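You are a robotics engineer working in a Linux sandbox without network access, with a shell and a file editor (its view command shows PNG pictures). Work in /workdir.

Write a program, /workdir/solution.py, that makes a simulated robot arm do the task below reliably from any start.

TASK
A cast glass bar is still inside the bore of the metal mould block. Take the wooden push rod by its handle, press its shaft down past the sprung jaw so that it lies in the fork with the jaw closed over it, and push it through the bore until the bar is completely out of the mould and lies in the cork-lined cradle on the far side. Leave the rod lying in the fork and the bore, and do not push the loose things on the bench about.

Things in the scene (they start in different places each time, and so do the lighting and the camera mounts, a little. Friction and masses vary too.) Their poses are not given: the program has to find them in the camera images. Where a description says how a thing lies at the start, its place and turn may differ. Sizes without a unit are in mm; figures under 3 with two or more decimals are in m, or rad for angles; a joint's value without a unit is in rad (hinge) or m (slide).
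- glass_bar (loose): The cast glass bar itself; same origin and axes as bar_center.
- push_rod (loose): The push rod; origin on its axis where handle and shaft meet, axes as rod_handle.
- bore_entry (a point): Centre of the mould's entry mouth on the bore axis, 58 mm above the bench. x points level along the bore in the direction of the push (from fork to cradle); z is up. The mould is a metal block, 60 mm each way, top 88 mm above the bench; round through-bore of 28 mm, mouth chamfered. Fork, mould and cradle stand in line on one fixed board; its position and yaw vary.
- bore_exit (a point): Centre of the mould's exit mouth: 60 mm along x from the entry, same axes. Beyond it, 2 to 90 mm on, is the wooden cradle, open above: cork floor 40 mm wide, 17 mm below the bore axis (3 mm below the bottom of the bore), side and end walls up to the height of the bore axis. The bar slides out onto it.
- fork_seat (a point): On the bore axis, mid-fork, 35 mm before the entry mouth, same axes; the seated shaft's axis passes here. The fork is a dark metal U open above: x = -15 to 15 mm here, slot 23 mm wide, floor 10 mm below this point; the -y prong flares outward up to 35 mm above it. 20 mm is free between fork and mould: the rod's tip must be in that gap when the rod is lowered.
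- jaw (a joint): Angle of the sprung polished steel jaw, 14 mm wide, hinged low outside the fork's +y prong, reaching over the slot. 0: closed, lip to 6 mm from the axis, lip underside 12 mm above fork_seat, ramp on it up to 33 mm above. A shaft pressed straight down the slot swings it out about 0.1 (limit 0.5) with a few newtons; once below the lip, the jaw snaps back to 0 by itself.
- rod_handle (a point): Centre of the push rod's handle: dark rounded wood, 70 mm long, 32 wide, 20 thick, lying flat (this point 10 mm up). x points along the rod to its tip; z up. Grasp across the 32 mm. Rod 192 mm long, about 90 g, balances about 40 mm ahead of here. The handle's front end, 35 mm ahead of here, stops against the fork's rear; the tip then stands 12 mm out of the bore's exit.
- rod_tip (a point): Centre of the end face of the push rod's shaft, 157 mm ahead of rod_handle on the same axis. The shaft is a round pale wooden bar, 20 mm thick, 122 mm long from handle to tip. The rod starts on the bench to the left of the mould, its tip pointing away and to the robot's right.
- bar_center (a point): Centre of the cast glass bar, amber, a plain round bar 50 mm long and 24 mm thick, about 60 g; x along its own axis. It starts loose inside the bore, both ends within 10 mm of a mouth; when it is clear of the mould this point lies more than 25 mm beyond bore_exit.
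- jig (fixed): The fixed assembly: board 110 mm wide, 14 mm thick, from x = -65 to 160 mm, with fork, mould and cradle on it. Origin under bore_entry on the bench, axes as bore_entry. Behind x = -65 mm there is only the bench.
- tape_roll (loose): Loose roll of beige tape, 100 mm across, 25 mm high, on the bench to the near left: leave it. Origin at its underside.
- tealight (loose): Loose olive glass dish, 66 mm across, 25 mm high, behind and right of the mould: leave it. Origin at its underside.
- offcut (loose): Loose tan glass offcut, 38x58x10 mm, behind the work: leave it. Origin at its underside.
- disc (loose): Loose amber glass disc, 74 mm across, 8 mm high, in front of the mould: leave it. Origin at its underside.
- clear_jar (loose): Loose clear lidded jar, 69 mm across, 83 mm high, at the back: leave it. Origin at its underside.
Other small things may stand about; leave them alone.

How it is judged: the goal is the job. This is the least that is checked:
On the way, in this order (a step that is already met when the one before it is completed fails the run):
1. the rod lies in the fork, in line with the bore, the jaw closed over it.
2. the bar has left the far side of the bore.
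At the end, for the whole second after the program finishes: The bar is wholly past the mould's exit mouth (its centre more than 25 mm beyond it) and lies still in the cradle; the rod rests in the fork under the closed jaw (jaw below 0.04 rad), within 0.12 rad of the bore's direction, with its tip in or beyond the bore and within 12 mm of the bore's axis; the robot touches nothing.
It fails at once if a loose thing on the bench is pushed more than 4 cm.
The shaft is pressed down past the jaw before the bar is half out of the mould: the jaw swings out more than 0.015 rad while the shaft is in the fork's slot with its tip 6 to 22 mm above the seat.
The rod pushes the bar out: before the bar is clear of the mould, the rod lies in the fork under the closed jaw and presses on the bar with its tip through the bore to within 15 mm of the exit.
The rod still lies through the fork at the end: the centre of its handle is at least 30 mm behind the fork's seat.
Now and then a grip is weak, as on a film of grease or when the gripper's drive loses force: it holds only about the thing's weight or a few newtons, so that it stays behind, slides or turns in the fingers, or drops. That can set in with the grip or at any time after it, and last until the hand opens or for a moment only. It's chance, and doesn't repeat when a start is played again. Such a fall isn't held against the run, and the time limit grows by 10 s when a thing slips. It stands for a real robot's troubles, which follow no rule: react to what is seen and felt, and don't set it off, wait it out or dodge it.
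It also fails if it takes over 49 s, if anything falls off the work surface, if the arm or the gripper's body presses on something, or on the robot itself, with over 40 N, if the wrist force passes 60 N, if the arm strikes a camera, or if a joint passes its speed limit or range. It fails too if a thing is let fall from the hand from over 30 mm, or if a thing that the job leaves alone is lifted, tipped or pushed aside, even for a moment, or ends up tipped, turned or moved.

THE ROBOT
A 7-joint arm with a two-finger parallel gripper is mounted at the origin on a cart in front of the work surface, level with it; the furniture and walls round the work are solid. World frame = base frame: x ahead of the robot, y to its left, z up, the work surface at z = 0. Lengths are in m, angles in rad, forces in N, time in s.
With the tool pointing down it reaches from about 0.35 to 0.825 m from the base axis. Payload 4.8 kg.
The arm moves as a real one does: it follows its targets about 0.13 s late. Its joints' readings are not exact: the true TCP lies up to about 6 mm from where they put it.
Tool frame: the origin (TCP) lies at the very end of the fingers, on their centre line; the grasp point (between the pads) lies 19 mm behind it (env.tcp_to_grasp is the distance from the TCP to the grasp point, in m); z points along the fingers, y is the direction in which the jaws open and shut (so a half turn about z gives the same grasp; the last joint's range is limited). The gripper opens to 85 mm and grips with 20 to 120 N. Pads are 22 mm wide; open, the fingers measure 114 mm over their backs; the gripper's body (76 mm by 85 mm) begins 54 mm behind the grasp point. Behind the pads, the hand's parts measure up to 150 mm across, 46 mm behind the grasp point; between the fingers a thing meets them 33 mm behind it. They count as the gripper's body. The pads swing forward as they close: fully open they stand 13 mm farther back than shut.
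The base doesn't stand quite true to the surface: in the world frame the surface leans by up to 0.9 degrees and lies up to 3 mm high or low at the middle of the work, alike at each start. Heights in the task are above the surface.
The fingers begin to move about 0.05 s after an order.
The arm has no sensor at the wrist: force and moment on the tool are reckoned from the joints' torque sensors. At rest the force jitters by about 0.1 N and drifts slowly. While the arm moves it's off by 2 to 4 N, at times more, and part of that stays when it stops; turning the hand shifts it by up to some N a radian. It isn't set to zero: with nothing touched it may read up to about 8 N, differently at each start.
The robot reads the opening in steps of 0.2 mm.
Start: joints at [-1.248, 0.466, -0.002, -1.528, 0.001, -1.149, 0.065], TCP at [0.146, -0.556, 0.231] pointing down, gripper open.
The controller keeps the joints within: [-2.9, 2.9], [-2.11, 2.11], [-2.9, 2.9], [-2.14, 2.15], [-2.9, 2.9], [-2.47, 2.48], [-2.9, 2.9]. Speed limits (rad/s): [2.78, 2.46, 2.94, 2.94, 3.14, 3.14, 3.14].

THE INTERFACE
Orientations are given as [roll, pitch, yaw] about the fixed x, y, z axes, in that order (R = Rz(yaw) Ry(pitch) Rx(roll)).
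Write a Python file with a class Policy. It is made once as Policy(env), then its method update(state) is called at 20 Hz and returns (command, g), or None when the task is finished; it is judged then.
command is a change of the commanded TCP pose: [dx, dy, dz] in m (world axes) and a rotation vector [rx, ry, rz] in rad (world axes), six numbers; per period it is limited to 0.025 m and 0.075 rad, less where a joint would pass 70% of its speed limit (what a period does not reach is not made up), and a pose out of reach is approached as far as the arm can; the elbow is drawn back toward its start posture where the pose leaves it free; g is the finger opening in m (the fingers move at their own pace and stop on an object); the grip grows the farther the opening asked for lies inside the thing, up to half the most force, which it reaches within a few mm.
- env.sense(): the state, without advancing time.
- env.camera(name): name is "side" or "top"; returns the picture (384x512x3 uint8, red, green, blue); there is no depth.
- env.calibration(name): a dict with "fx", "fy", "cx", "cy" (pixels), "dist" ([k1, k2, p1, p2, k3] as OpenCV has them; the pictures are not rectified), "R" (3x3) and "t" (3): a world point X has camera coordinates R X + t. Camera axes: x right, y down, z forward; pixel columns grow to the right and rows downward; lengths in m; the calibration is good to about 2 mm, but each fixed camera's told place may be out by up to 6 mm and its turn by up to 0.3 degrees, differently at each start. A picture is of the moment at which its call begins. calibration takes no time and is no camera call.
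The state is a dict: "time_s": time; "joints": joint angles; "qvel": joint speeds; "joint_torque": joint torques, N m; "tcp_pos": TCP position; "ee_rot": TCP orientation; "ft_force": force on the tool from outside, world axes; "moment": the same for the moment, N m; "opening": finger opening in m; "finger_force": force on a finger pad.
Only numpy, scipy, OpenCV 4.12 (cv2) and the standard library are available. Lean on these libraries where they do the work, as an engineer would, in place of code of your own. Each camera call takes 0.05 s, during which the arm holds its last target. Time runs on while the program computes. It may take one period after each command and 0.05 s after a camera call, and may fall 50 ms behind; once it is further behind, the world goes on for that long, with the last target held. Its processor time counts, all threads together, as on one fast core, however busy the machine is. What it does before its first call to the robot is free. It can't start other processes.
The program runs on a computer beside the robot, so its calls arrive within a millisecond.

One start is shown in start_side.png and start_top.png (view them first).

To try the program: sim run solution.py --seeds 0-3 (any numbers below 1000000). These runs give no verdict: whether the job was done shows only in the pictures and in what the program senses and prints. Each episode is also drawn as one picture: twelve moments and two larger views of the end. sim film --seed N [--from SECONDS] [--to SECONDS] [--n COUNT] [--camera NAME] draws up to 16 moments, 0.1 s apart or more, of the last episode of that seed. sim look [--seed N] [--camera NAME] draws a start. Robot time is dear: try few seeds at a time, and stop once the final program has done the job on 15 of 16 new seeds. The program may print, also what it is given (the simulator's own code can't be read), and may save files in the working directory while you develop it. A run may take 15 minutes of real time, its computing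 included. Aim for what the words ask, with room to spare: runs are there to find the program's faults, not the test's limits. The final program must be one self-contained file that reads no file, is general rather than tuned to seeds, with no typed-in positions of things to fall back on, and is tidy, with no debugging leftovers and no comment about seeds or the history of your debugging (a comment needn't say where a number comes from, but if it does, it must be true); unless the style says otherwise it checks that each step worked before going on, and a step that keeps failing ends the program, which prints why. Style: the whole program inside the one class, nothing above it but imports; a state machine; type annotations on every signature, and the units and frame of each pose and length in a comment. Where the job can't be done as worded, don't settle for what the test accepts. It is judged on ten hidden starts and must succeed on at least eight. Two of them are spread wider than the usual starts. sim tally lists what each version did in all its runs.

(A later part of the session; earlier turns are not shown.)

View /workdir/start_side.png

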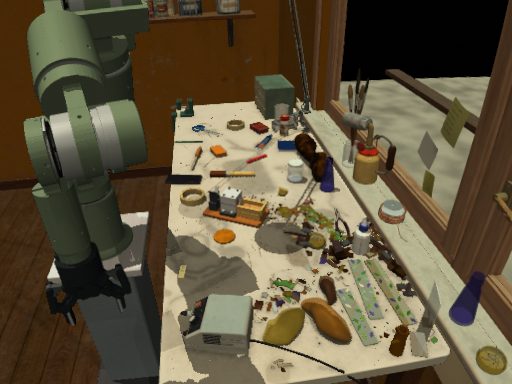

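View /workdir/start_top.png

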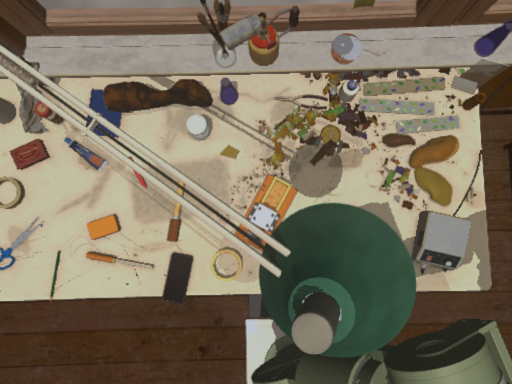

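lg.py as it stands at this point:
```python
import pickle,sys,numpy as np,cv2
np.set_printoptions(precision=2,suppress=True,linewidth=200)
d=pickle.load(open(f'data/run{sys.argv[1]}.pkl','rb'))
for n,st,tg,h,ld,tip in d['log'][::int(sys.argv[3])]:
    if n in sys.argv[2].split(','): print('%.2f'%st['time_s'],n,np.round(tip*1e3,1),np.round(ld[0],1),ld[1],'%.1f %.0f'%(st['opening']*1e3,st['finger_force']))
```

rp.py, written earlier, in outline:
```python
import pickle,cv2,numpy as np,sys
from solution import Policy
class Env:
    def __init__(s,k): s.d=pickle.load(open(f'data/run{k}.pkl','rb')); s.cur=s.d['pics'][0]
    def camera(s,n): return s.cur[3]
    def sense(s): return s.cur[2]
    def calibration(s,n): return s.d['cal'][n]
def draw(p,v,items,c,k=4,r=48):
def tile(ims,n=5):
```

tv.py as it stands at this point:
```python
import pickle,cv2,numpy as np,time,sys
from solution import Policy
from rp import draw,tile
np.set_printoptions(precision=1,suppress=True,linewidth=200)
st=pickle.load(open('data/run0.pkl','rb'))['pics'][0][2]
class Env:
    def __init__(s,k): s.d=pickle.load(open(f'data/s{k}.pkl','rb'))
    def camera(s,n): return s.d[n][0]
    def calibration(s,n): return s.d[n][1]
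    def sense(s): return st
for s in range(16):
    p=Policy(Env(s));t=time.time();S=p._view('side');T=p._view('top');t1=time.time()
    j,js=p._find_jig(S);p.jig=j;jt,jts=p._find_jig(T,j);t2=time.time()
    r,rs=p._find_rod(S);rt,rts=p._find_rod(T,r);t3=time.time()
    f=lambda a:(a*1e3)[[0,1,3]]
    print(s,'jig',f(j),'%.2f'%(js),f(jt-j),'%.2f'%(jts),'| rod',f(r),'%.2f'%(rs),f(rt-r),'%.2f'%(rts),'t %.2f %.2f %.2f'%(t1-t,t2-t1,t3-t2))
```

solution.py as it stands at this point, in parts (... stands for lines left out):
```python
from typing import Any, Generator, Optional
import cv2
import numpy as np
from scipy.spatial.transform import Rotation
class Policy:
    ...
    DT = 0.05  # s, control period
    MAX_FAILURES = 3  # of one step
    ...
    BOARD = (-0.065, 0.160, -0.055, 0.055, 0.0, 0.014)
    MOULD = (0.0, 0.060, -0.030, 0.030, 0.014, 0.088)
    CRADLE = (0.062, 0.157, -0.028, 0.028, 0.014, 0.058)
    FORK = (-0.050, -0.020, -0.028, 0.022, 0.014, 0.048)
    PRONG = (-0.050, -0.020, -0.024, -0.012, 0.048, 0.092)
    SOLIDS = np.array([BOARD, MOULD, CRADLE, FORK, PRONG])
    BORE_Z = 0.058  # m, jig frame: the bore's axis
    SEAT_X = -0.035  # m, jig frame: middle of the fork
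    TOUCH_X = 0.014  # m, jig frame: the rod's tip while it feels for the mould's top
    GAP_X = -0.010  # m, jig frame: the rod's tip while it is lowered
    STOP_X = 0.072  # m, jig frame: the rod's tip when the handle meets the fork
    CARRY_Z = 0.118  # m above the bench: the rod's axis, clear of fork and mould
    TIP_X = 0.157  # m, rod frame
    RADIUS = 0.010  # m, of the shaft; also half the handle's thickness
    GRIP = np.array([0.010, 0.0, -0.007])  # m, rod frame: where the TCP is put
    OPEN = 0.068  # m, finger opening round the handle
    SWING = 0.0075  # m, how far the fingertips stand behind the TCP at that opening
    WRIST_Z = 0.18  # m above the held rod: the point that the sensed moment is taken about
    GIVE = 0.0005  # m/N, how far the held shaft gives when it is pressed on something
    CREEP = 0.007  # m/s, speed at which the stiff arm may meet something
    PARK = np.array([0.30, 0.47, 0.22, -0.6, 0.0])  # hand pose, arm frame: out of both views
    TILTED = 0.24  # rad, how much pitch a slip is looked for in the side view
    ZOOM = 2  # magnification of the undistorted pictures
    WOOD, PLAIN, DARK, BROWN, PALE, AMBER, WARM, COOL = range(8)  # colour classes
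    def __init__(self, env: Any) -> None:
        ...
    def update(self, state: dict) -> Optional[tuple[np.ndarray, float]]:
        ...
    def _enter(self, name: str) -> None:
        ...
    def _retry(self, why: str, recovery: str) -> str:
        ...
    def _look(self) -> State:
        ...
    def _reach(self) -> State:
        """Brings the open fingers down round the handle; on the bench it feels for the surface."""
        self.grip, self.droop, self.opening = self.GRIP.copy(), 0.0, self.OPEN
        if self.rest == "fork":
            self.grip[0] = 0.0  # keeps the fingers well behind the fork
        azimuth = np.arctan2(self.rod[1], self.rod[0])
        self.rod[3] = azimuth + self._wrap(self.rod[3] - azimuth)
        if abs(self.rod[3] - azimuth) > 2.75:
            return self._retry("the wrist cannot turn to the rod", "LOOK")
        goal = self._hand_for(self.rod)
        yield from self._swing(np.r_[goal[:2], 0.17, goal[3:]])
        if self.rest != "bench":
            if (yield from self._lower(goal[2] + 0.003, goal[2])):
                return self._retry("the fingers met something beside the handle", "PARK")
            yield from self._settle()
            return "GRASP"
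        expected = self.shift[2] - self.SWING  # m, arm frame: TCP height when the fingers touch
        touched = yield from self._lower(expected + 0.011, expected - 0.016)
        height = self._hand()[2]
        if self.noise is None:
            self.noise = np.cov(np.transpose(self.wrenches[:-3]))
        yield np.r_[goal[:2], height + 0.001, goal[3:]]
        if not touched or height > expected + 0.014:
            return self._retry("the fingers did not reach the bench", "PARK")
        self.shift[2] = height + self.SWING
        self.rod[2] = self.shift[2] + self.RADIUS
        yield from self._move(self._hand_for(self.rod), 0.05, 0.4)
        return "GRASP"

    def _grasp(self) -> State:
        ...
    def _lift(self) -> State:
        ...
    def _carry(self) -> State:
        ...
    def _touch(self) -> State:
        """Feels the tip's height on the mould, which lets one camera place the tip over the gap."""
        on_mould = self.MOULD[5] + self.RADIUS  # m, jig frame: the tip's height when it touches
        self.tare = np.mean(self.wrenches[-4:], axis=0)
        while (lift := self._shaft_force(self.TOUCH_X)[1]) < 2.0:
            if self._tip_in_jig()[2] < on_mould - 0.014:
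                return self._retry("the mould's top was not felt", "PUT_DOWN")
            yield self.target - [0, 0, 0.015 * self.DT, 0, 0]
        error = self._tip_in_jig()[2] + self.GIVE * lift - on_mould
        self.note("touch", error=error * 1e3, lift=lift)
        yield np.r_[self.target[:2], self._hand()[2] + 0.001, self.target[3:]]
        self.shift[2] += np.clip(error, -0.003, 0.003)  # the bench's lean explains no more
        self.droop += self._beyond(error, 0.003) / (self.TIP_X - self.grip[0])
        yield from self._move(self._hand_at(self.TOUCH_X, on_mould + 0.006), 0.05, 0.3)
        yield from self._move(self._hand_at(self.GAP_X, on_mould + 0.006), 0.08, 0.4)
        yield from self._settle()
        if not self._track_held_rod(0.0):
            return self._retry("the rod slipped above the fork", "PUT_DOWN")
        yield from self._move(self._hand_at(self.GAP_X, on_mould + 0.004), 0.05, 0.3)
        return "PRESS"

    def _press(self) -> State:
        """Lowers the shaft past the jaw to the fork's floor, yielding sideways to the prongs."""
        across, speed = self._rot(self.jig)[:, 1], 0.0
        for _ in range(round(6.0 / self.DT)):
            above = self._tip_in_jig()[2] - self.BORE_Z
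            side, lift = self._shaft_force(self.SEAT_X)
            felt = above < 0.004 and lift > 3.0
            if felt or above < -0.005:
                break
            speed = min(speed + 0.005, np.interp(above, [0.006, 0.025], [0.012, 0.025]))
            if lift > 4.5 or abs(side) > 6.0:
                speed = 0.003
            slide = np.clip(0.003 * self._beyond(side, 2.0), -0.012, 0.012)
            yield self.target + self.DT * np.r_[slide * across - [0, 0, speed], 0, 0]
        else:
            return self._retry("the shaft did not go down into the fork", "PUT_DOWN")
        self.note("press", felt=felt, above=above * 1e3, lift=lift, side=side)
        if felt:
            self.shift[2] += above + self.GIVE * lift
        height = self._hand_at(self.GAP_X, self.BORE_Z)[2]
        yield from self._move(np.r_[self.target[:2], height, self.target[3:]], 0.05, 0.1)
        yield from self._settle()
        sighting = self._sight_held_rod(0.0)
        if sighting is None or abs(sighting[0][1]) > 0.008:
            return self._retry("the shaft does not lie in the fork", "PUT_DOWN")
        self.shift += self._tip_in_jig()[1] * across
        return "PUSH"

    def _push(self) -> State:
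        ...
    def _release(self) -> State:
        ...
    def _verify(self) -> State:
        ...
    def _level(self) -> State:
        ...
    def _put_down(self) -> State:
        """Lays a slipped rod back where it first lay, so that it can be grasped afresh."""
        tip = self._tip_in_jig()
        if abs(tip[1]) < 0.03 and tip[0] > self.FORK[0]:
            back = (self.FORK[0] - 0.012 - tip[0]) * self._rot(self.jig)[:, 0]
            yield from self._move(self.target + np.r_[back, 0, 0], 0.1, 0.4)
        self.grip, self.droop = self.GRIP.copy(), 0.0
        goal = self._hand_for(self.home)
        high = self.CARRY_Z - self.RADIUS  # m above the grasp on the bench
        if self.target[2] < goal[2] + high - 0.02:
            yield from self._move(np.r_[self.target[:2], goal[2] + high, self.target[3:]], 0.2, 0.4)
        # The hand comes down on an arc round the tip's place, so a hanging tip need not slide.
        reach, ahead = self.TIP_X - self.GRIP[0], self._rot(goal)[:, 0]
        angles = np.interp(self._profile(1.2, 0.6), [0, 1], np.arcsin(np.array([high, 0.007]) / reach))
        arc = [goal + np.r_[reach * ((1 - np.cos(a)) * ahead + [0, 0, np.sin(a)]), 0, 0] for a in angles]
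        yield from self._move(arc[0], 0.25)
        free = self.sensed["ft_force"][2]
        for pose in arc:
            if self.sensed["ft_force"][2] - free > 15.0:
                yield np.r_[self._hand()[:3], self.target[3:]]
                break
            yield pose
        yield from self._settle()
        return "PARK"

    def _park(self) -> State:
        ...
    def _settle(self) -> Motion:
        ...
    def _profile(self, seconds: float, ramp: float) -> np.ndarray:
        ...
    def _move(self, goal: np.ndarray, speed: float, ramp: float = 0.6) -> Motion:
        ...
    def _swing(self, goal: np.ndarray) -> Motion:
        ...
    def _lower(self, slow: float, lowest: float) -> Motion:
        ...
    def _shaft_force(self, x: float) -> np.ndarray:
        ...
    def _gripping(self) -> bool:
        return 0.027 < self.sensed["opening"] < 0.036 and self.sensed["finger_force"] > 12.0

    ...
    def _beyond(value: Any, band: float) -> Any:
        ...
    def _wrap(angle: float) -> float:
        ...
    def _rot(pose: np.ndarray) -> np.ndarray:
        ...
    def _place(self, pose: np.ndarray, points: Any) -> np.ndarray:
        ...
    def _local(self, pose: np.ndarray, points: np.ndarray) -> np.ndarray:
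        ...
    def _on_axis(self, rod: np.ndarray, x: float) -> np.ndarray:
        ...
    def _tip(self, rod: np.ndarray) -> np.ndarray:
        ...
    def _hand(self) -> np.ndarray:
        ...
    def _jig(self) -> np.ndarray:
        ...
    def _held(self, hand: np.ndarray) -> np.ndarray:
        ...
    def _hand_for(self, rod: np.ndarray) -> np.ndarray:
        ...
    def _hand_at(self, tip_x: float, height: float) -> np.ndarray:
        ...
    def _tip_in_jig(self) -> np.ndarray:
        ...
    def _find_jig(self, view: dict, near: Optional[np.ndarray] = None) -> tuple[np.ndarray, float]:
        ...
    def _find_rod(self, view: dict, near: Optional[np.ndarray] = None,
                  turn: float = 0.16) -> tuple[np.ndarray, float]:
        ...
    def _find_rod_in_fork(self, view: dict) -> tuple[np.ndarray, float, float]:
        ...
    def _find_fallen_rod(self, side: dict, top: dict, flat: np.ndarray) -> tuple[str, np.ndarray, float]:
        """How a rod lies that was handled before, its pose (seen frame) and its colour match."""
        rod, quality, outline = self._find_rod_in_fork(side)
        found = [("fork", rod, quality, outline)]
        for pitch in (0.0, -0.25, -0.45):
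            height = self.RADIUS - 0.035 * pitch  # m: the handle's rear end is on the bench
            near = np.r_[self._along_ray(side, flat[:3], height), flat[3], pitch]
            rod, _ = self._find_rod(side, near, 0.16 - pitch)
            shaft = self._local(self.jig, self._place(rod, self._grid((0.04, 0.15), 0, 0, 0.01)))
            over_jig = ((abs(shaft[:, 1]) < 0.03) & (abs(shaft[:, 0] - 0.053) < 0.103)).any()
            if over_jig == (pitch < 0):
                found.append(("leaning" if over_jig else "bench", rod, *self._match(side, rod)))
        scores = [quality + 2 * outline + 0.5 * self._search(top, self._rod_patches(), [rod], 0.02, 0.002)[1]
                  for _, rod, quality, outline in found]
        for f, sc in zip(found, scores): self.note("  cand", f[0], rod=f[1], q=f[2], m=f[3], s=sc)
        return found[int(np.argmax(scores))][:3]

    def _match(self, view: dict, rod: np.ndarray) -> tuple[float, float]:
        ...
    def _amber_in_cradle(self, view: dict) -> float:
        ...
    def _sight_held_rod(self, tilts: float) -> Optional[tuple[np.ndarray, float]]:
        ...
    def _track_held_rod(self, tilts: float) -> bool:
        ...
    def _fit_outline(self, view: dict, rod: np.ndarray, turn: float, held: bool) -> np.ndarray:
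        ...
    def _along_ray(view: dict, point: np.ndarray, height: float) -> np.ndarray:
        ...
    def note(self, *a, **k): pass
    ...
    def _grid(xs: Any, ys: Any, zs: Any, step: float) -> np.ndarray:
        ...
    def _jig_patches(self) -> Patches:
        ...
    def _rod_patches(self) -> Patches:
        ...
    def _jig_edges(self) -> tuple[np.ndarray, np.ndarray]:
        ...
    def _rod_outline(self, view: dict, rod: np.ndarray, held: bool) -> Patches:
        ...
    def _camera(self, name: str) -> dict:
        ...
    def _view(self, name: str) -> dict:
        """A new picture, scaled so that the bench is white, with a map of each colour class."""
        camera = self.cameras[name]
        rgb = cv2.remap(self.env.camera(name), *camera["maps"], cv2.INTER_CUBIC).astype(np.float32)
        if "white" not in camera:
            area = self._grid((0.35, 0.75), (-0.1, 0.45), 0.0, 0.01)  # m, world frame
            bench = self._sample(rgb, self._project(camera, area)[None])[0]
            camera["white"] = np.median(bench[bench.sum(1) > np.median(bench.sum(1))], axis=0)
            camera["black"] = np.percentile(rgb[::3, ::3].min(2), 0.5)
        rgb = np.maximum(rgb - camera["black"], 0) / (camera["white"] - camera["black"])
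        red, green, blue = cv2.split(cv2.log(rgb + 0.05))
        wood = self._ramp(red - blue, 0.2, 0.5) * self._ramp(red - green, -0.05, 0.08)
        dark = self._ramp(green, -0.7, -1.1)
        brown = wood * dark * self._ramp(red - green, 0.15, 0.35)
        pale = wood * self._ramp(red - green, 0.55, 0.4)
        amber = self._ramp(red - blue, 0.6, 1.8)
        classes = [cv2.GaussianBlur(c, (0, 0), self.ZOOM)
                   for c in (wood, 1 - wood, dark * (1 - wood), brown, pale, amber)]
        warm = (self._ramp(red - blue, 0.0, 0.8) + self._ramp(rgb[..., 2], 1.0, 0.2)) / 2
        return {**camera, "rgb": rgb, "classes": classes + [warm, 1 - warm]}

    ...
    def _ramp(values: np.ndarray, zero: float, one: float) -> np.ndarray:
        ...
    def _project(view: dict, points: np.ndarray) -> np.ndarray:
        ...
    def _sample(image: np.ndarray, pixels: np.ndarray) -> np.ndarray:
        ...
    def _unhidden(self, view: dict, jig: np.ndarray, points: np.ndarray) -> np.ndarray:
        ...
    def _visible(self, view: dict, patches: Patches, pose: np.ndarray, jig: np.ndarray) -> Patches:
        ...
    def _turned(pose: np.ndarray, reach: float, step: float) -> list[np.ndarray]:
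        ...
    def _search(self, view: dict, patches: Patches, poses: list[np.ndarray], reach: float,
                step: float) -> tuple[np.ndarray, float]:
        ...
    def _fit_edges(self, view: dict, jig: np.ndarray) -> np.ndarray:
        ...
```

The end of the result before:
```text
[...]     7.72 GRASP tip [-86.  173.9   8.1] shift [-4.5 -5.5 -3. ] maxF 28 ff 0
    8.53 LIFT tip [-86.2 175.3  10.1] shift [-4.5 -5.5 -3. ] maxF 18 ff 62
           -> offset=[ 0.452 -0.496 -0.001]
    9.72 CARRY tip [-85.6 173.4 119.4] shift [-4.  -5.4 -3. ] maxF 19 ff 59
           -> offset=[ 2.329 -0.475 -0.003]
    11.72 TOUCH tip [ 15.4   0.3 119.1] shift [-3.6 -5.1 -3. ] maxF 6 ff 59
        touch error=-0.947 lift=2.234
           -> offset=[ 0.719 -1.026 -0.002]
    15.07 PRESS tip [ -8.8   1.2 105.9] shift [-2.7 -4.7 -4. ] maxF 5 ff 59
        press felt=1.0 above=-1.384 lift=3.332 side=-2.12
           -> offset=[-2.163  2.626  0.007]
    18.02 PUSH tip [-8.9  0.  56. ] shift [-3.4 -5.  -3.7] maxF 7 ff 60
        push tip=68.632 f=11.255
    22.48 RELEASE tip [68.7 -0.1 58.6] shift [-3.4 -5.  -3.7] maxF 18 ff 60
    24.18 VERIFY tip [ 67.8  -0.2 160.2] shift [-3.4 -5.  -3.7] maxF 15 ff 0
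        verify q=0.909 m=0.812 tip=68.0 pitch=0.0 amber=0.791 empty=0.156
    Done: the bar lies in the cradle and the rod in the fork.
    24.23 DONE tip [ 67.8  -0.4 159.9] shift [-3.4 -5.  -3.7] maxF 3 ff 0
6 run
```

```bash
cd /workdir; sed -i 's/m=f\[3\], s=sc/m=f[3], score=sc/' solution.py; python3 lg.py 9 GRASP,LIFT,CARRY,TOUCH,PRESS,PUSH 2 | awk '{print $1,$2,$(NF-1),$NF}' | uniq -f1 | tr '\n' ';'; echo; python3 lg.py 9 TOUCH,PRESS 3
cat > cls.py <<'E'
from rp import *
ims=[]
for k in sys.argv[1:]:
    e=Env(k);p=Policy(e);L=[x for x in e.d['pics'] if x[0]=='side']
    e.cur=L[0];p._view('side');e.cur=L[-1];v=p._view('side');c=p._place(e.d['jig'],[0,0,.05]);p.jig=e.d['jig']
    r,q,m=p._find_rod_in_fork(v);print(k,q,m,p._local(p.jig,p._tip(r)),[round(p._search(v,[x],[r],0,1)[1],2) for x in p._visible(v,p._rod_patches(),r,p.jig)])
    ims.append(draw(p,v,[p._place(r,x[0]) for x in p._visible(v,p._rod_patches(),r,p.jig)],c,k=3,r=80))
    ims.append(draw(p,{**v,'rgb':np.dstack([v['classes'][i] for i in(3,4,5)])},[],c,k=3,r=80))
tile(ims,4)
E
python3 cls.py 7 10 9 11
```

View /workdir/z.png

```text
8.19 GRASP 62.7 0;8.29 GRASP 50.7 0;8.39 GRASP 40.2 0;8.49 GRASP 36.2 0;8.59 GRASP 32.3 16;8.69 GRASP 30.8 58;8.89 GRASP 30.8 60;8.99 LIFT 30.8 60;9.09 LIFT 30.8 58;10.24 CARRY 30.8 58;12.39 TOUCH 30.8 58;14.69 TOUCH 30.4 61;15.29 TOUCH 30.4 60;16.54 PRESS 30.4 60;17.54 PRESS 30.4 61;17.94 PRESS 30.4 60;18.04 PRESS 30.4 61;18.34 PRESS 30.4 60;18.94 PRESS 30.4 61;19.24 PRESS 31.5 23;19.34 PRESS 31.9 6;19.59 PUSH 31.9 6;19.69 PUSH 30.2 64;22.29 PUSH 30.2 65;23.79 PUSH 30.2 66;
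12.44 TOUCH [ 14.6   0.  119.1] [-0.2 -1.5 -1.7] [0.08 0.09] 30.8 58
12.59 TOUCH [ 15.1   1.1 119.6] [ 0.5 -1.  -1.8] [ 0.06 -0.63] 30.8 58
12.74 TOUCH [ 15.1   0.7 117.2] [-0.7 -2.2 -2.8] [ 0.1  -0.16] 30.8 58
12.89 TOUCH [ 14.3  -0.6 112.2] [ 0.3 -1.4 -1.2] [-0.   -0.41] 30.8 58
13.04 TOUCH [ 14.2  -0.7 108.8] [-0.8 -1.3 -2.1] [ 0.08 -0.25] 30.8 58
13.19 TOUCH [ 14.3  -0.4 107. ] [-0.2 -2.5 -2.3] [-0.01 -0.27] 30.8 58
13.34 TOUCH [ 14.4  -0.2 105.2] [-2.2 -2.1 -2.6] [ 0.02 -0.59] 30.8 58
13.49 TOUCH [ 14.4  -0.2 102.8] [-1.2 -0.7 -2.7] [0.12 0.03] 30.8 58
13.64 TOUCH [ 14.3  -0.4 100.3] [-1.6 -0.7 -3. ] [ 0.05 -0.1 ] 30.8 58
13.79 TOUCH [14.3 -0.4 98. ] [-0.7 -1.5 -3. ] [-0.02 -0.64] 30.8 58
13.94 TOUCH [14.3 -0.3 95.9] [-0.9 -1.8 -2.6] [-0.02 -0.13] 30.8 58
14.09 TOUCH [14.4 -0.3 93.7] [-1.1 -1.3 -1.6] [-0.06  0.62] 30.8 58
14.24 TOUCH [14.4 -0.3 91.5] [-1.5 -0.1 -0.8] [-0.23  1.48] 30.8 58
14.39 TOUCH [14.4 -0.3 89.2] [-0.3 -1.3 -0.5] [-0.42  1.79] 30.8 58
14.54 TOUCH [14.4 -0.3 87. ] [-1.7 -1.4  2. ] [-0.45  2.42] 30.8 58
14.69 TOUCH [14.  -0.5 95.8] [-0.1 -0.5  3.1] [1.42 5.16] 30.4 61
14.84 TOUCH [11.5 -2.9 94.7] [-1.5  0.1  2.3] [1.34 6.99] 30.4 61
14.99 TOUCH [10.5 -5.8 96.7] [-1.8 -2.1 -1. ] [0.34 3.69] 30.4 61
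15.14 TOUCH [ 14.3  -0.6 104.1] [ 0.1  1.3 -2.4] [0.15 0.54] 30.4 61
15.29 TOUCH [ 15.3  -0.4 106.3] [-1.7 -0.9 -4.4] [0.17 0.45] 30.4 60
15.44 TOUCH [ 14.3   0.1 106.1] [-1.7  0.1 -3.2] [-0.03  0.19] 30.4 60
15.59 TOUCH [  5.    2.1 105.2] [-1.  -0.7 -2.9] [0.21 0.07] 30.4 60
15.74 TOUCH [ -6.7   1.2 104.6] [-0.8  0.6 -2.5] [ 0.05 -0.06] 30.4 60
15.89 TOUCH [-10.1   1.  106.2] [-0.5  0.8 -2.5] [-0.17 -0.04] 30.4 60
16.04 TOUCH [ -9.6   0.7 106.4] [-0.7 -1.3 -2.9] [0.01 0.04] 30.4 60
16.24 TOUCH [ -7.3   1.3 106.6] [-2.4 -1.1 -3. ] [0.11 0.23] 30.4 60
16.39 TOUCH [ -8.    1.1 106. ] [-0.3 -1.4 -2. ] [0.17 0.23] 30.4 60
16.54 PRESS [ -9.6  -0.2 103.8] [-0.3 -2.2 -3. ] [0.09 0.1 ] 30.4 60
16.69 PRESS [ -9.6  -0.1 102. ] [-1.6 -1.2 -1.7] [ 0.07 -0.05] 30.4 60
16.84 PRESS [-9.5 -0.2 98.6] [-0.9 -1.8 -1.4] [0.24 0.05] 30.4 60
16.99 PRESS [-9.9 -0.8 94.1] [-0.7 -2.8 -2.2] [-0.02 -0.06] 30.4 60
17.14 PRESS [-9.8 -0.5 90.4] [-0.5 -1.4 -3.3] [ 0.17 -0.04] 30.4 60
17.29 PRESS [-9.7 -0.3 87. ] [-1.  -1.1 -2. ] [0.12 0.12] 30.4 60
17.44 PRESS [-9.7 -0.3 83.4] [-0.8 -0.3 -0. ] [0.15 0.24] 30.4 60
17.59 PRESS [-9.6 -0.  79.7] [-2.   0.4  0.7] [1.04 0.77] 30.4 61
17.74 PRESS [-9.4  0.5 76.3] [-1.5  4.6  2.7] [3.65 2.78] 30.4 61
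17.89 PRESS [-9.4  0.4 73.1] [-1.9  1.9 -2.8] [5.   1.02] 30.4 60
18.04 PRESS [-9.3  0.1 69.7] [-0.7  1.8 -0.2] [2.95 1.09] 30.4 61
18.19 PRESS [-9.2  0.1 66.9] [-3.   1.7 -1.3] [2.69 0.66] 30.4 61
18.34 PRESS [-9.   0.4 65. ] [-1.7  0.5 -2.5] [1.64 0.39] 30.4 60
18.49 PRESS [-8.8  0.7 63.3] [-1.8 -0.2 -3.5] [0.37 0.3 ] 30.4 60
18.64 PRESS [-9.1  1.6 61.5] [-2.1 -0.2 -3.8] [-0.02  0.31] 30.4 60
18.79 PRESS [-9.3  2.3 59.8] [-2.2  0.5 -1.1] [0.1  0.31] 30.4 60
18.94 PRESS [-9.4  3.  58.2] [-2.1 -1.7  0.1] [0.07 0.64] 30.4 61
19.09 PRESS [-9.2  3.4 56.5] [-0.5 -1.4  2.5] [-0.36  2.31] 30.4 61
19.24 PRESS [-9.8  2.4 54.7] [ 0.2  0.4 -2.3] [0.19 0.76] 31.5 23
19.39 PRESS [-10.4   1.6  54.6] [-0.6 -0.4 -3.1] [0.21 0.35] 31.9 6
7 0.6948644816875458 0.5906158499419689 [ 0.068 -0.     0.058] [np.float64(0.28), np.float64(0.94), np.float64(0.82)]
10 0.6152005096276602 0.5582182947546244 [0.072 0.    0.058] [np.float64(0.14), np.float64(0.64), np.float64(0.84)]
9 0.876940111319224 0.7195908110588789 [0.072 0.    0.058] [np.float64(0.91), np.float64(0.87), np.float64(0.81)]
11 0.9086446563402811 0.8117064088582993 [0.068 0.    0.058] [np.float64(0.87), np.float64(0.91), np.float64(0.89)]
```

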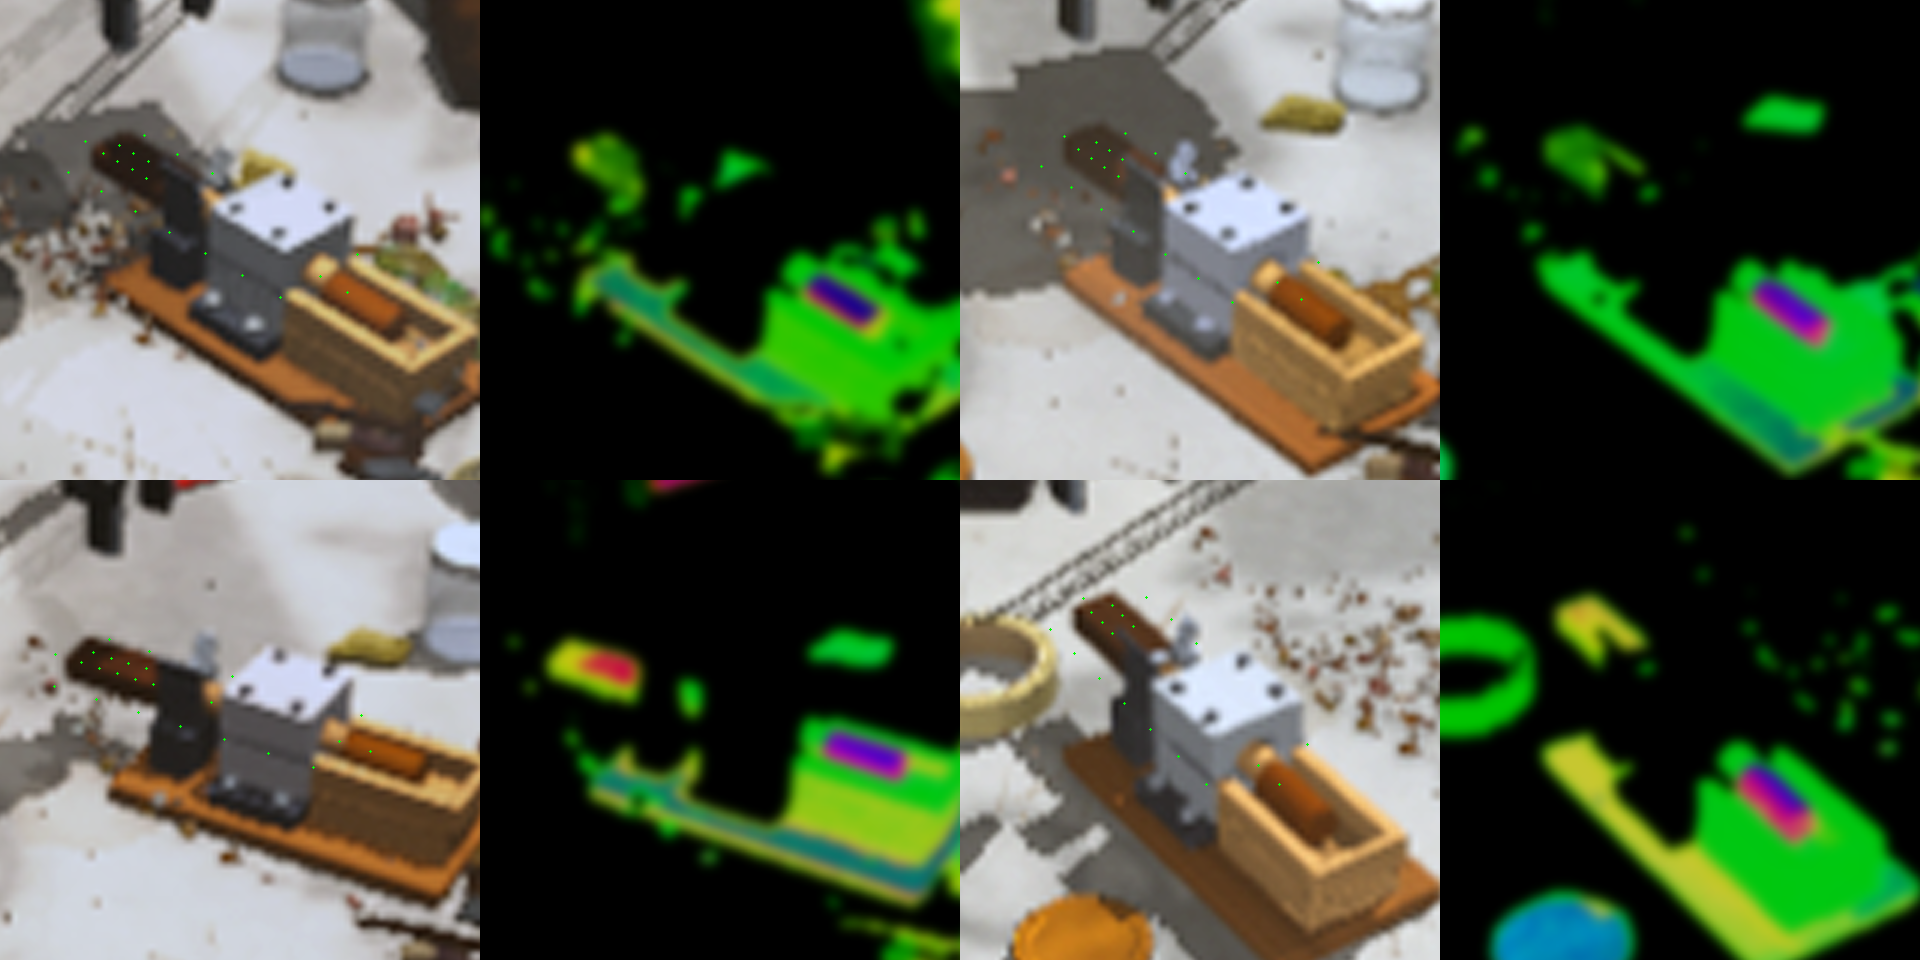

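```bash
cd /workdir; python3 - <<'E'
s=open('solution.py').read()
def sub(a,b):
    global s
    assert a in s,a
    s=s.replace(a,b)
sub("brown = wood * dark * self._ramp(red - green, 0.15, 0.35)","brown = dark * self._ramp(red - blue, 0.1, 0.35) * self._ramp(red - green, 0.05, 0.25)")
sub('"finger_force"] > 12.0','"finger_force"] > 45.0')
sub("        yield from self._move(self._hand_at(self.TOUCH_X, on_mould + 0.006), 0.05, 0.3)\n","        yield from self._move(self.target + [0, 0, 0.008, 0, 0], 0.05, 0.3)\n")
sub("abs(sighting[0][1]) > 0.008","abs(sighting[0][1]) > 0.012")
sub("[0.012, 0.025]))","[0.009, 0.025]))")
sub("(self.FORK[0] - 0.012 - tip[0])","(self.FORK[0] - 0.003 - tip[0])")
sub('''        if self.rest == "fork":
            self.grip[0] = 0.0  # keeps the fingers well behind the fork''','''        if self.rest == "fork" and self.rod[4] > -0.09:
            self.grip[0] = 0.0  # keeps the fingers well behind the fork''')
open('solution.py','w').write(s)
E
OMP_NUM_THREADS=1 python3 tv.py | cut -c1-140; python3 cls.py 7 10 9 11
cat > inj.sh <<'E'
# seed state delay mode duration
cat solution.py dbg.py > dev_$1.py; cat >> dev_$1.py <<P
B2=Policy
class Policy(B2):
    t_on=None; over=False; gg=0.0317
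    def update(s,st):
        if s.t_on is None and s.name=='$2' and st['time_s']-s.t0>=$3: s.t_on=st['time_s']; print('INJECT $4',s.t_on)
        on=s.t_on is not None and not s.over
        if on and (st['time_s']-s.t_on>$5 or s.opening>0.033): s.over=True; on=False
        ff=st['finger_force']
        if on and '$4'=='weak':
            s.gg+=np.clip((ff-${6:-1.5})*2e-5,-1e-4,1e-4); st=dict(st,finger_force=59.)
            if int(st['time_s']*20)%10==0: print('      ff %.1f g %.2f'%(ff,s.gg*1e3))
        r=super().update(st)
        if r is not None and on: return r[0],(s.gg if '$4'=='weak' else 0.036)
        return r
P
sim run dev_$1.py --seeds $1 > inj_$1.log; id=$(grep -o 'ID [0-9]*' inj_$1.log | cut -d' ' -f2); [ -f data/r$id.pkl ] && mv data/r$id.pkl data/run$1.pkl
grep -v 'drawn\|printed\| ID \|LOOK $' inj_$1.log | sed 's/(forces smoothed.*limit)//' | cut -c1-150
E
bash inj.sh 12 PRESS 0.2 weak 99; bash inj.sh 13 PRESS 0.9 drop 0.4
```

```text
0 jig [  544.4   179.6 -1099.6] 0.91 [5.  5.4 8.4] 0.83 | rod [  463.8   446.7 -1271.6] 0.93 [ 7.3 -3.5  7. ] 0.93 t 0.11 0.91 0.24
1 jig [ 516.2   64.6 -544. ] 0.95 [-7.3 20.1 14.4] 0.87 | rod [ 554.3  267.9 -704.6] 0.96 [-7.9 16.4 24. ] 0.85 t 0.06 0.27 0.23
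2 jig [  561.     28.2 -1046.8] 0.91 [ 1.6 -2.   8.4] 0.91 | rod [  489.1   465.7 -1164.6] 0.93 [  2.8 -12.2   7. ] 0.86 t 0.05 0.29 0.30
3 jig [ 453.   159.6 -766.2] 0.94 [-4.   8.4 14.4] 0.81 | rod [ 481.4  401.4 -411.6] 0.92 [-3.9  7.  16. ] 0.77 t 0.06 0.30 0.22
4 jig [ 570.4   99.7 -702. ] 0.93 [-3.   9.5 14. ] 0.91 | rod [ 456.4  323.9 -450.6] 0.91 [0.2 2.1 3. ] 0.78 t 0.05 0.25 0.25
5 jig [ 577.9  134.  -943.8] 0.92 [0.8 0.8 8.4] 0.87 | rod [ 412.2  499.7 -891.6] 0.92 [  4.3 -13.6  11. ] 0.97 t 0.06 0.27 0.22
6 jig [ 467.    34.5 -880. ] 0.95 [-4.8 -2.8 11.6] 0.82 | rod [ 466.   472.2 -727.6] 0.92 [ -6.8 -10.4  14. ] 0.85 t 0.05 0.27 0.24
7 jig [ 624.6   39.4 -963.2] 0.91 [6.2 5.2 0.6] 0.86 | rod [ 504.8  471.6 -780.6] 0.91 [ 6.  -3.4 12. ] 0.84 t 0.06 0.25 0.21
8 jig [ 512.5  121.6 -638.2] 0.93 [-0.2 11.5  9. ] 0.82 | rod [ 430.5  374.8 -780.6] 0.90 [-1.8  8.8 10. ] 0.88 t 0.05 0.26 0.21
9 jig [ 576.9   90.6 -649.6] 0.93 [12.6  3.8 19.8] 0.90 | rod [ 416.6  422.1 -867.6] 0.94 [15.3 -5.9  9. ] 0.97 t 0.05 0.25 0.22
10 jig [  576.2    76.3 -1019.4] 0.85 [ 1.1 -1.9  6.4] 0.86 | rod [  573.7   399.9 -1317.6] 0.83 [  2.9 -11.6  -3. ] 0.72 t 0.05 0.25 0.21
11 jig [  441.1    -1.5 -1116.4] 0.95 [-23.8  26.8  28. ] 0.59 | rod [  502.8   299.1 -1201.6] 0.93 [-6.9 -8.2  0. ] 0.72 t 0.05 0.24 0.22
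12 jig [  472.5    25.3 -1063.4] 0.95 [5.  8.4 6.2] 0.86 | rod [ 509.   326.2 -437.6] 0.94 [ 9.4  2.9 14. ] 0.76 t 0.04 0.25 0.21
13 jig [ 581.6  134.8 -963.6] 0.92 [ 6.2  5.4 11.2] 0.90 | rod [ 482.3  357.7 -579.6] 0.85 [ 6.9 -2.7  3. ] 0.77 t 0.05 0.25 0.21
14 jig [ 494.5   43.6 -994. ] 0.93 [  4.9  20.4 -26. ] 0.85 | rod [  474.3   296.1 -1007.6] 0.94 [ 2.5 13.   0. ] 0.78 t 0.05 0.24 0.21
15 jig [  475.9   158.5 -1085.6] 0.93 [-0.9  8.9 19.8] 0.86 | rod [ 468.5  367.8 -237.6] 0.92 [-0.5  5.8 11. ] 0.83 t 0.05 0.25 0.21
7 0.863699754079183 0.5906158499419689 [ 0.068 -0.     0.058] [np.float64(0.81), np.float64(0.94), np.float64(0.82)]
10 0.7851260304450989 0.5582182947546244 [0.072 0.    0.058] [np.float64(0.63), np.float64(0.64), np.float64(0.84)]
9 0.8939713637034098 0.7195908110588789 [0.072 0.    0.058] [np.float64(0.97), np.float64(0.87), np.float64(0.81)]
11 0.9200014074643453 0.8117064088582993 [0.068 0.    0.058] [np.float64(0.91), np.float64(0.91), np.float64(0.89)]
seed 12: ran (41.33 s, 1.03 s of it while the program computed)
  peaks : {'wrist_N': 25.59, 'joint_speed': 0.36}
        look bench rod=[ 0.515  0.328  0.01  -0.43   0.   ] q=0.76
    0.05 REACH tip [ 488.5 -612.3  237.4] shift [6.4 2.2 0. ] maxF 4 ff 0
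    8.30 GRASP tip [-117.4  270.6    8. ] shift [ 6.4  2.2 -3.3] maxF 30 ff 0
    GRASP: the grip is not firm; going on with GRASP.
    9.10 GRASP tip [-117.4  272.1   13.1] shift [ 6.4  2.2 -3.3] maxF 8 ff 20
    9.90 LIFT tip [-117.3  270.7   10.2] shift [ 6.4  2.2 -3.3] maxF 13 ff 59
        sight q=0.94 tilt=-0.006
           -> offset=[-0.975  4.284  0.002]
    11.10 CARRY tip [-120.7  273.8  119.7] shift [ 4.6 -1.7 -3.3] maxF 7 ff 59
        sight q=0.981 tilt=-0.018
           -> offset=[ 2.052  0.796 -0.003]
    13.15 TOUCH tip [ 16.2  -0.9 118.1] shift [ 3.9 -2.1 -3.3] maxF 6 ff 59
        touch error=-0.847 lift=2.47
        sight q=0.977 tilt=0.0
           -> offset=[ 1.074 -0.947 -0.001]
    16.55 PRESS tip [ -8.8   0.2 105. ] shift [ 4.7 -1.6 -4.2] maxF 7 ff 59
    INJECT weak 16.8
          ff 0.9 g 32.05
          ff 1.7 g 32.18
          ff 0.0 g 31.99
          ff 0.0 g 31.69
          ff 0.0 g 31.39
          ff 0.0 g 31.09
        press felt=1.0 above=-4.969 lift=4.571 side=-0.223
          ff 5.2 g 31.20
        sight q=0.873 tilt=0.0
           -> offset=[13.395  0.177 -0.022]
    20.20 PUSH tip [-9.5  0.  55.2] shift [ 4.9 -1.5 -6.8] maxF 12 ff 5
          ff 4.2 g 31.79
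          ff 0.0 g 31.84
          ff 0.0 g 31.54
          ff 0.0 g 31.24
          ff 0.0 g 30.94
          ff 0.0 g 30.64
          ff 0.0 g 30.34
          ff 0.0 g 30.04
          ff 0.0 g 29.74
          ff 0.0 g 29.44
          ff 0.0 g 29.14
        push tip=79.02 f=2.39
    25.95 RELEASE tip [79.4 -0.7 58.9] shift [ 4.9 -1.5 -6.8] maxF 13 ff 59
          ff 0.0 g 28.84
    27.65 VERIFY tip [ 78.    0.1 160.7] shift [ 4.9 -1.5 -6.8] maxF 6 ff 0
        verify q=0.799 m=0.669 tip=-4.917 pitch=-0.2 amber=0.115 empty=0.127
    VERIFY: the bar is not clear of the mould; going on with REACH.
    27.70 REACH tip [ 78.   -0.  160.6] shift [ 4.9 -1.5 -6.8] maxF 3 ff 0
    30.86 GRASP tip [-3.7 -1.9 67.2] shift [ 4.9 -1.5 -6.8] maxF 6 ff 0
    GRASP: the fingers missed the handle; going on with PARK.
    32.06 PARK tip [-4.6  0.2 67.8] shift [ 4.9 -1.5 -6.8] maxF 12 ff 59
    34.76 LOOK tip [-341.7  129.   234.6] shift [ 4.9 -1.5 -6.8] maxF 6 ff 0
          cand fork rod=[ 0.395  0.164  0.036 -1.06  -0.2  ] q=0.772 m=0.655 score=2.375
          cand bench rod=[0.417 0.167 0.01  2.199 0.   ] q=0.716 m=0.578 score=2.102
        look fork rod=[ 0.4    0.162  0.029 -1.06  -0.2  ] q=0.772
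    34.81 REACH tip [-342.4  128.8  234.7] shift [ 4.9 -1.5 -6.8] maxF 3 ff 0
    38.83 GRASP tip [-4.7 -0.4 67.3] shift [ 4.9 -1.5 -6.8] maxF 6 ff 0
    Giving up: GRASP failed 3 times, last because the fingers missed the handle.
    40.03 FAILED tip [-4.3 -1.5 67.3] shift [ 4.9 -1.5 -6.8] maxF 12 ff 59
1 run
seed 13: ran (49.03 s, 1.27 s of it while the program computed)
  peaks : {'wrist_N': 24.68, 'joint_speed': 0.25}
        look bench rod=[ 0.487  0.356  0.01  -0.578  0.   ] q=0.774
    0.05 REACH tip [ 448.  -807.4  237.4] shift [ 4.5 -1.8  0. ] maxF 5 ff 0
    8.45 GRASP tip [-93.3 104.8   8.2] shift [ 4.5 -1.8 -2.7] maxF 28 ff 0
    GRASP: the grip is not firm; going on with GRASP.
    9.25 GRASP tip [-93.3 106.1  12.9] shift [ 4.5 -1.8 -2.7] maxF 12 ff 41
    10.05 LIFT tip [-93.3 104.9  10.2] shift [ 4.5 -1.8 -2.7] maxF 14 ff 59
        sight q=0.952 tilt=0.0
           -> offset=[-0.595  7.134  0.001]
    11.25 CARRY tip [-96.6 111.5 119.7] shift [ 0.6 -7.8 -2.7] maxF 13 ff 59
        sight q=0.972 tilt=0.006
           -> offset=[ 1.779  0.099 -0.003]
    12.90 TOUCH tip [ 13.9  -1.  117.5] shift [ 0.5 -7.8 -2.7] maxF 8 ff 59
        touch error=-1.4 lift=2.793
        sight q=0.979 tilt=0.0
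           -> offset=[ 3.37  -1.64  -0.005]
    16.40 PRESS tip [ -7.7  -0.6 105. ] shift [ 1.9 -6.9 -4.1] maxF 8 ff 59
    INJECT drop 17.3
    PRESS: the rod left the hand; going on with PARK.
    18.00 PARK tip [-9.7 -0.2 70.3] shift [ 1.9 -6.9 -4.1] maxF 7 ff 0
    20.45 LOOK tip [-299.1   17.6  228.3] shift [ 1.9 -6.9 -4.1] maxF 7 ff 0
          cand fork rod=[ 0.481  0.277  0.017 -0.958 -0.32 ] q=0.811 m=0.694 score=2.564
          cand bench rod=[ 0.207  0.478  0.01  -1.706  0.   ] q=0.77 m=0.54 score=2.106
        look fork rod=[ 0.483  0.271  0.013 -0.958 -0.32 ] q=0.811
    20.50 REACH tip [-300.3   17.6  228.8] shift [ 1.9 -6.9 -4.1] maxF 4 ff 0
    24.20 GRASP tip [-24.6  -1.7  66.3] shift [ 1.9 -6.9 -4.1] maxF 8 ff 0
    25.40 LEVEL tip [-24.9  -0.4  66.5] shift [ 1.9 -6.9 -4.1] maxF 9 ff 59
    27.00 PRESS tip [-10.3   0.2  60.8] shift [ 1.6 -7.1 -4.1] maxF 31 ff 60
        press felt=1.0 above=-4.388 lift=5.328 side=-0.457
        sight q=0.815 tilt=0.0
           -> offset=[ 1.736  4.036 -0.002]
    28.55 PUSH tip [-9.5  0.  55.4] shift [ 2.3 -6.5 -5.9] maxF 15 ff 60
        push tip=62.228 f=11.165
    31.95 RELEASE tip [62.4 -0.1 58.8] shift [ 2.3 -6.5 -5.9] maxF 22 ff 60
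    33.65 VERIFY tip [ 60.8  -0.3 160.2] shift [ 2.3 -6.5 -5.9] maxF 20 ff 0
        verify q=0.93 m=0.653 tip=64.0 pitch=0.0 amber=0.964 empty=0.152
    VERIFY: the bar is not clear of the mould; going on with REACH.
    33.70 REACH tip [ 60.8  -0.4 160.2] shift [ 2.3 -6.5 -5.9] maxF 5 ff 0
    36.55 GRASP tip [63.7  0.1 58.3] shift [ 2.3 -6.5 -5.9] maxF 8 ff 0
    37.75 LEVEL tip [64.5 -0.4 58.3] shift [ 2.3 -6.5 -5.9] maxF 7 ff 60
    38.05 PUSH tip [64.3 -0.1 58.1] shift [ 2.  -6.8 -5.9] maxF 9 ff 60
        push tip=64.998 f=15.032
    38.85 RELEASE tip [65.  -0.2 57.9] shift [ 2.  -6.8 -5.9] maxF 25 ff 60
    40.55 VERIFY tip [ 64.4  -0.9 160. ] shift [ 2.  -6.8 -5.9] maxF 23 ff 0
        verify q=0.93 m=0.649 tip=64.0 pitch=0.0 amber=0.965 empty=0.152
    VERIFY: the bar is not clear of the mould; going on with REACH.
    40.60 REACH tip [ 64.5  -1.  160. ] shift [ 2.  -6.8 -5.9] maxF 4 ff 0
    43.46 GRASP tip [64.3 -0.2 58.5] shift [ 2.  -6.8 -5.9] maxF 8 ff 0
    44.66 LEVEL tip [64.  -0.2 58.1] shift [ 2.  -6.8 -5.9] maxF 8 ff 60
    44.96 PUSH tip [64.   0.1 58.1] shift [ 1.8 -6.9 -5.9] maxF 8 ff 60
        push tip=64.198 f=10.509
    45.81 RELEASE tip [64.1  0.1 57.8] shift [ 1.8 -6.9 -5.9] maxF 20 ff 60
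    47.51 VERIFY tip [ 63.4  -0.9 159.5] shift [ 1.8 -6.9 -5.9] maxF 13 ff 0
        verify q=0.938 m=0.643 tip=63.93 pitch=-0.035 amber=0.967 empty=0.152
    Giving up: VERIFY failed 3 times, last because the bar is not clear of the mould.
    47.56 FAILED tip [ 63.5  -0.8 159.6] shift [ 1.8 -6.9 -5.9] maxF 5 ff 0
1 run
```

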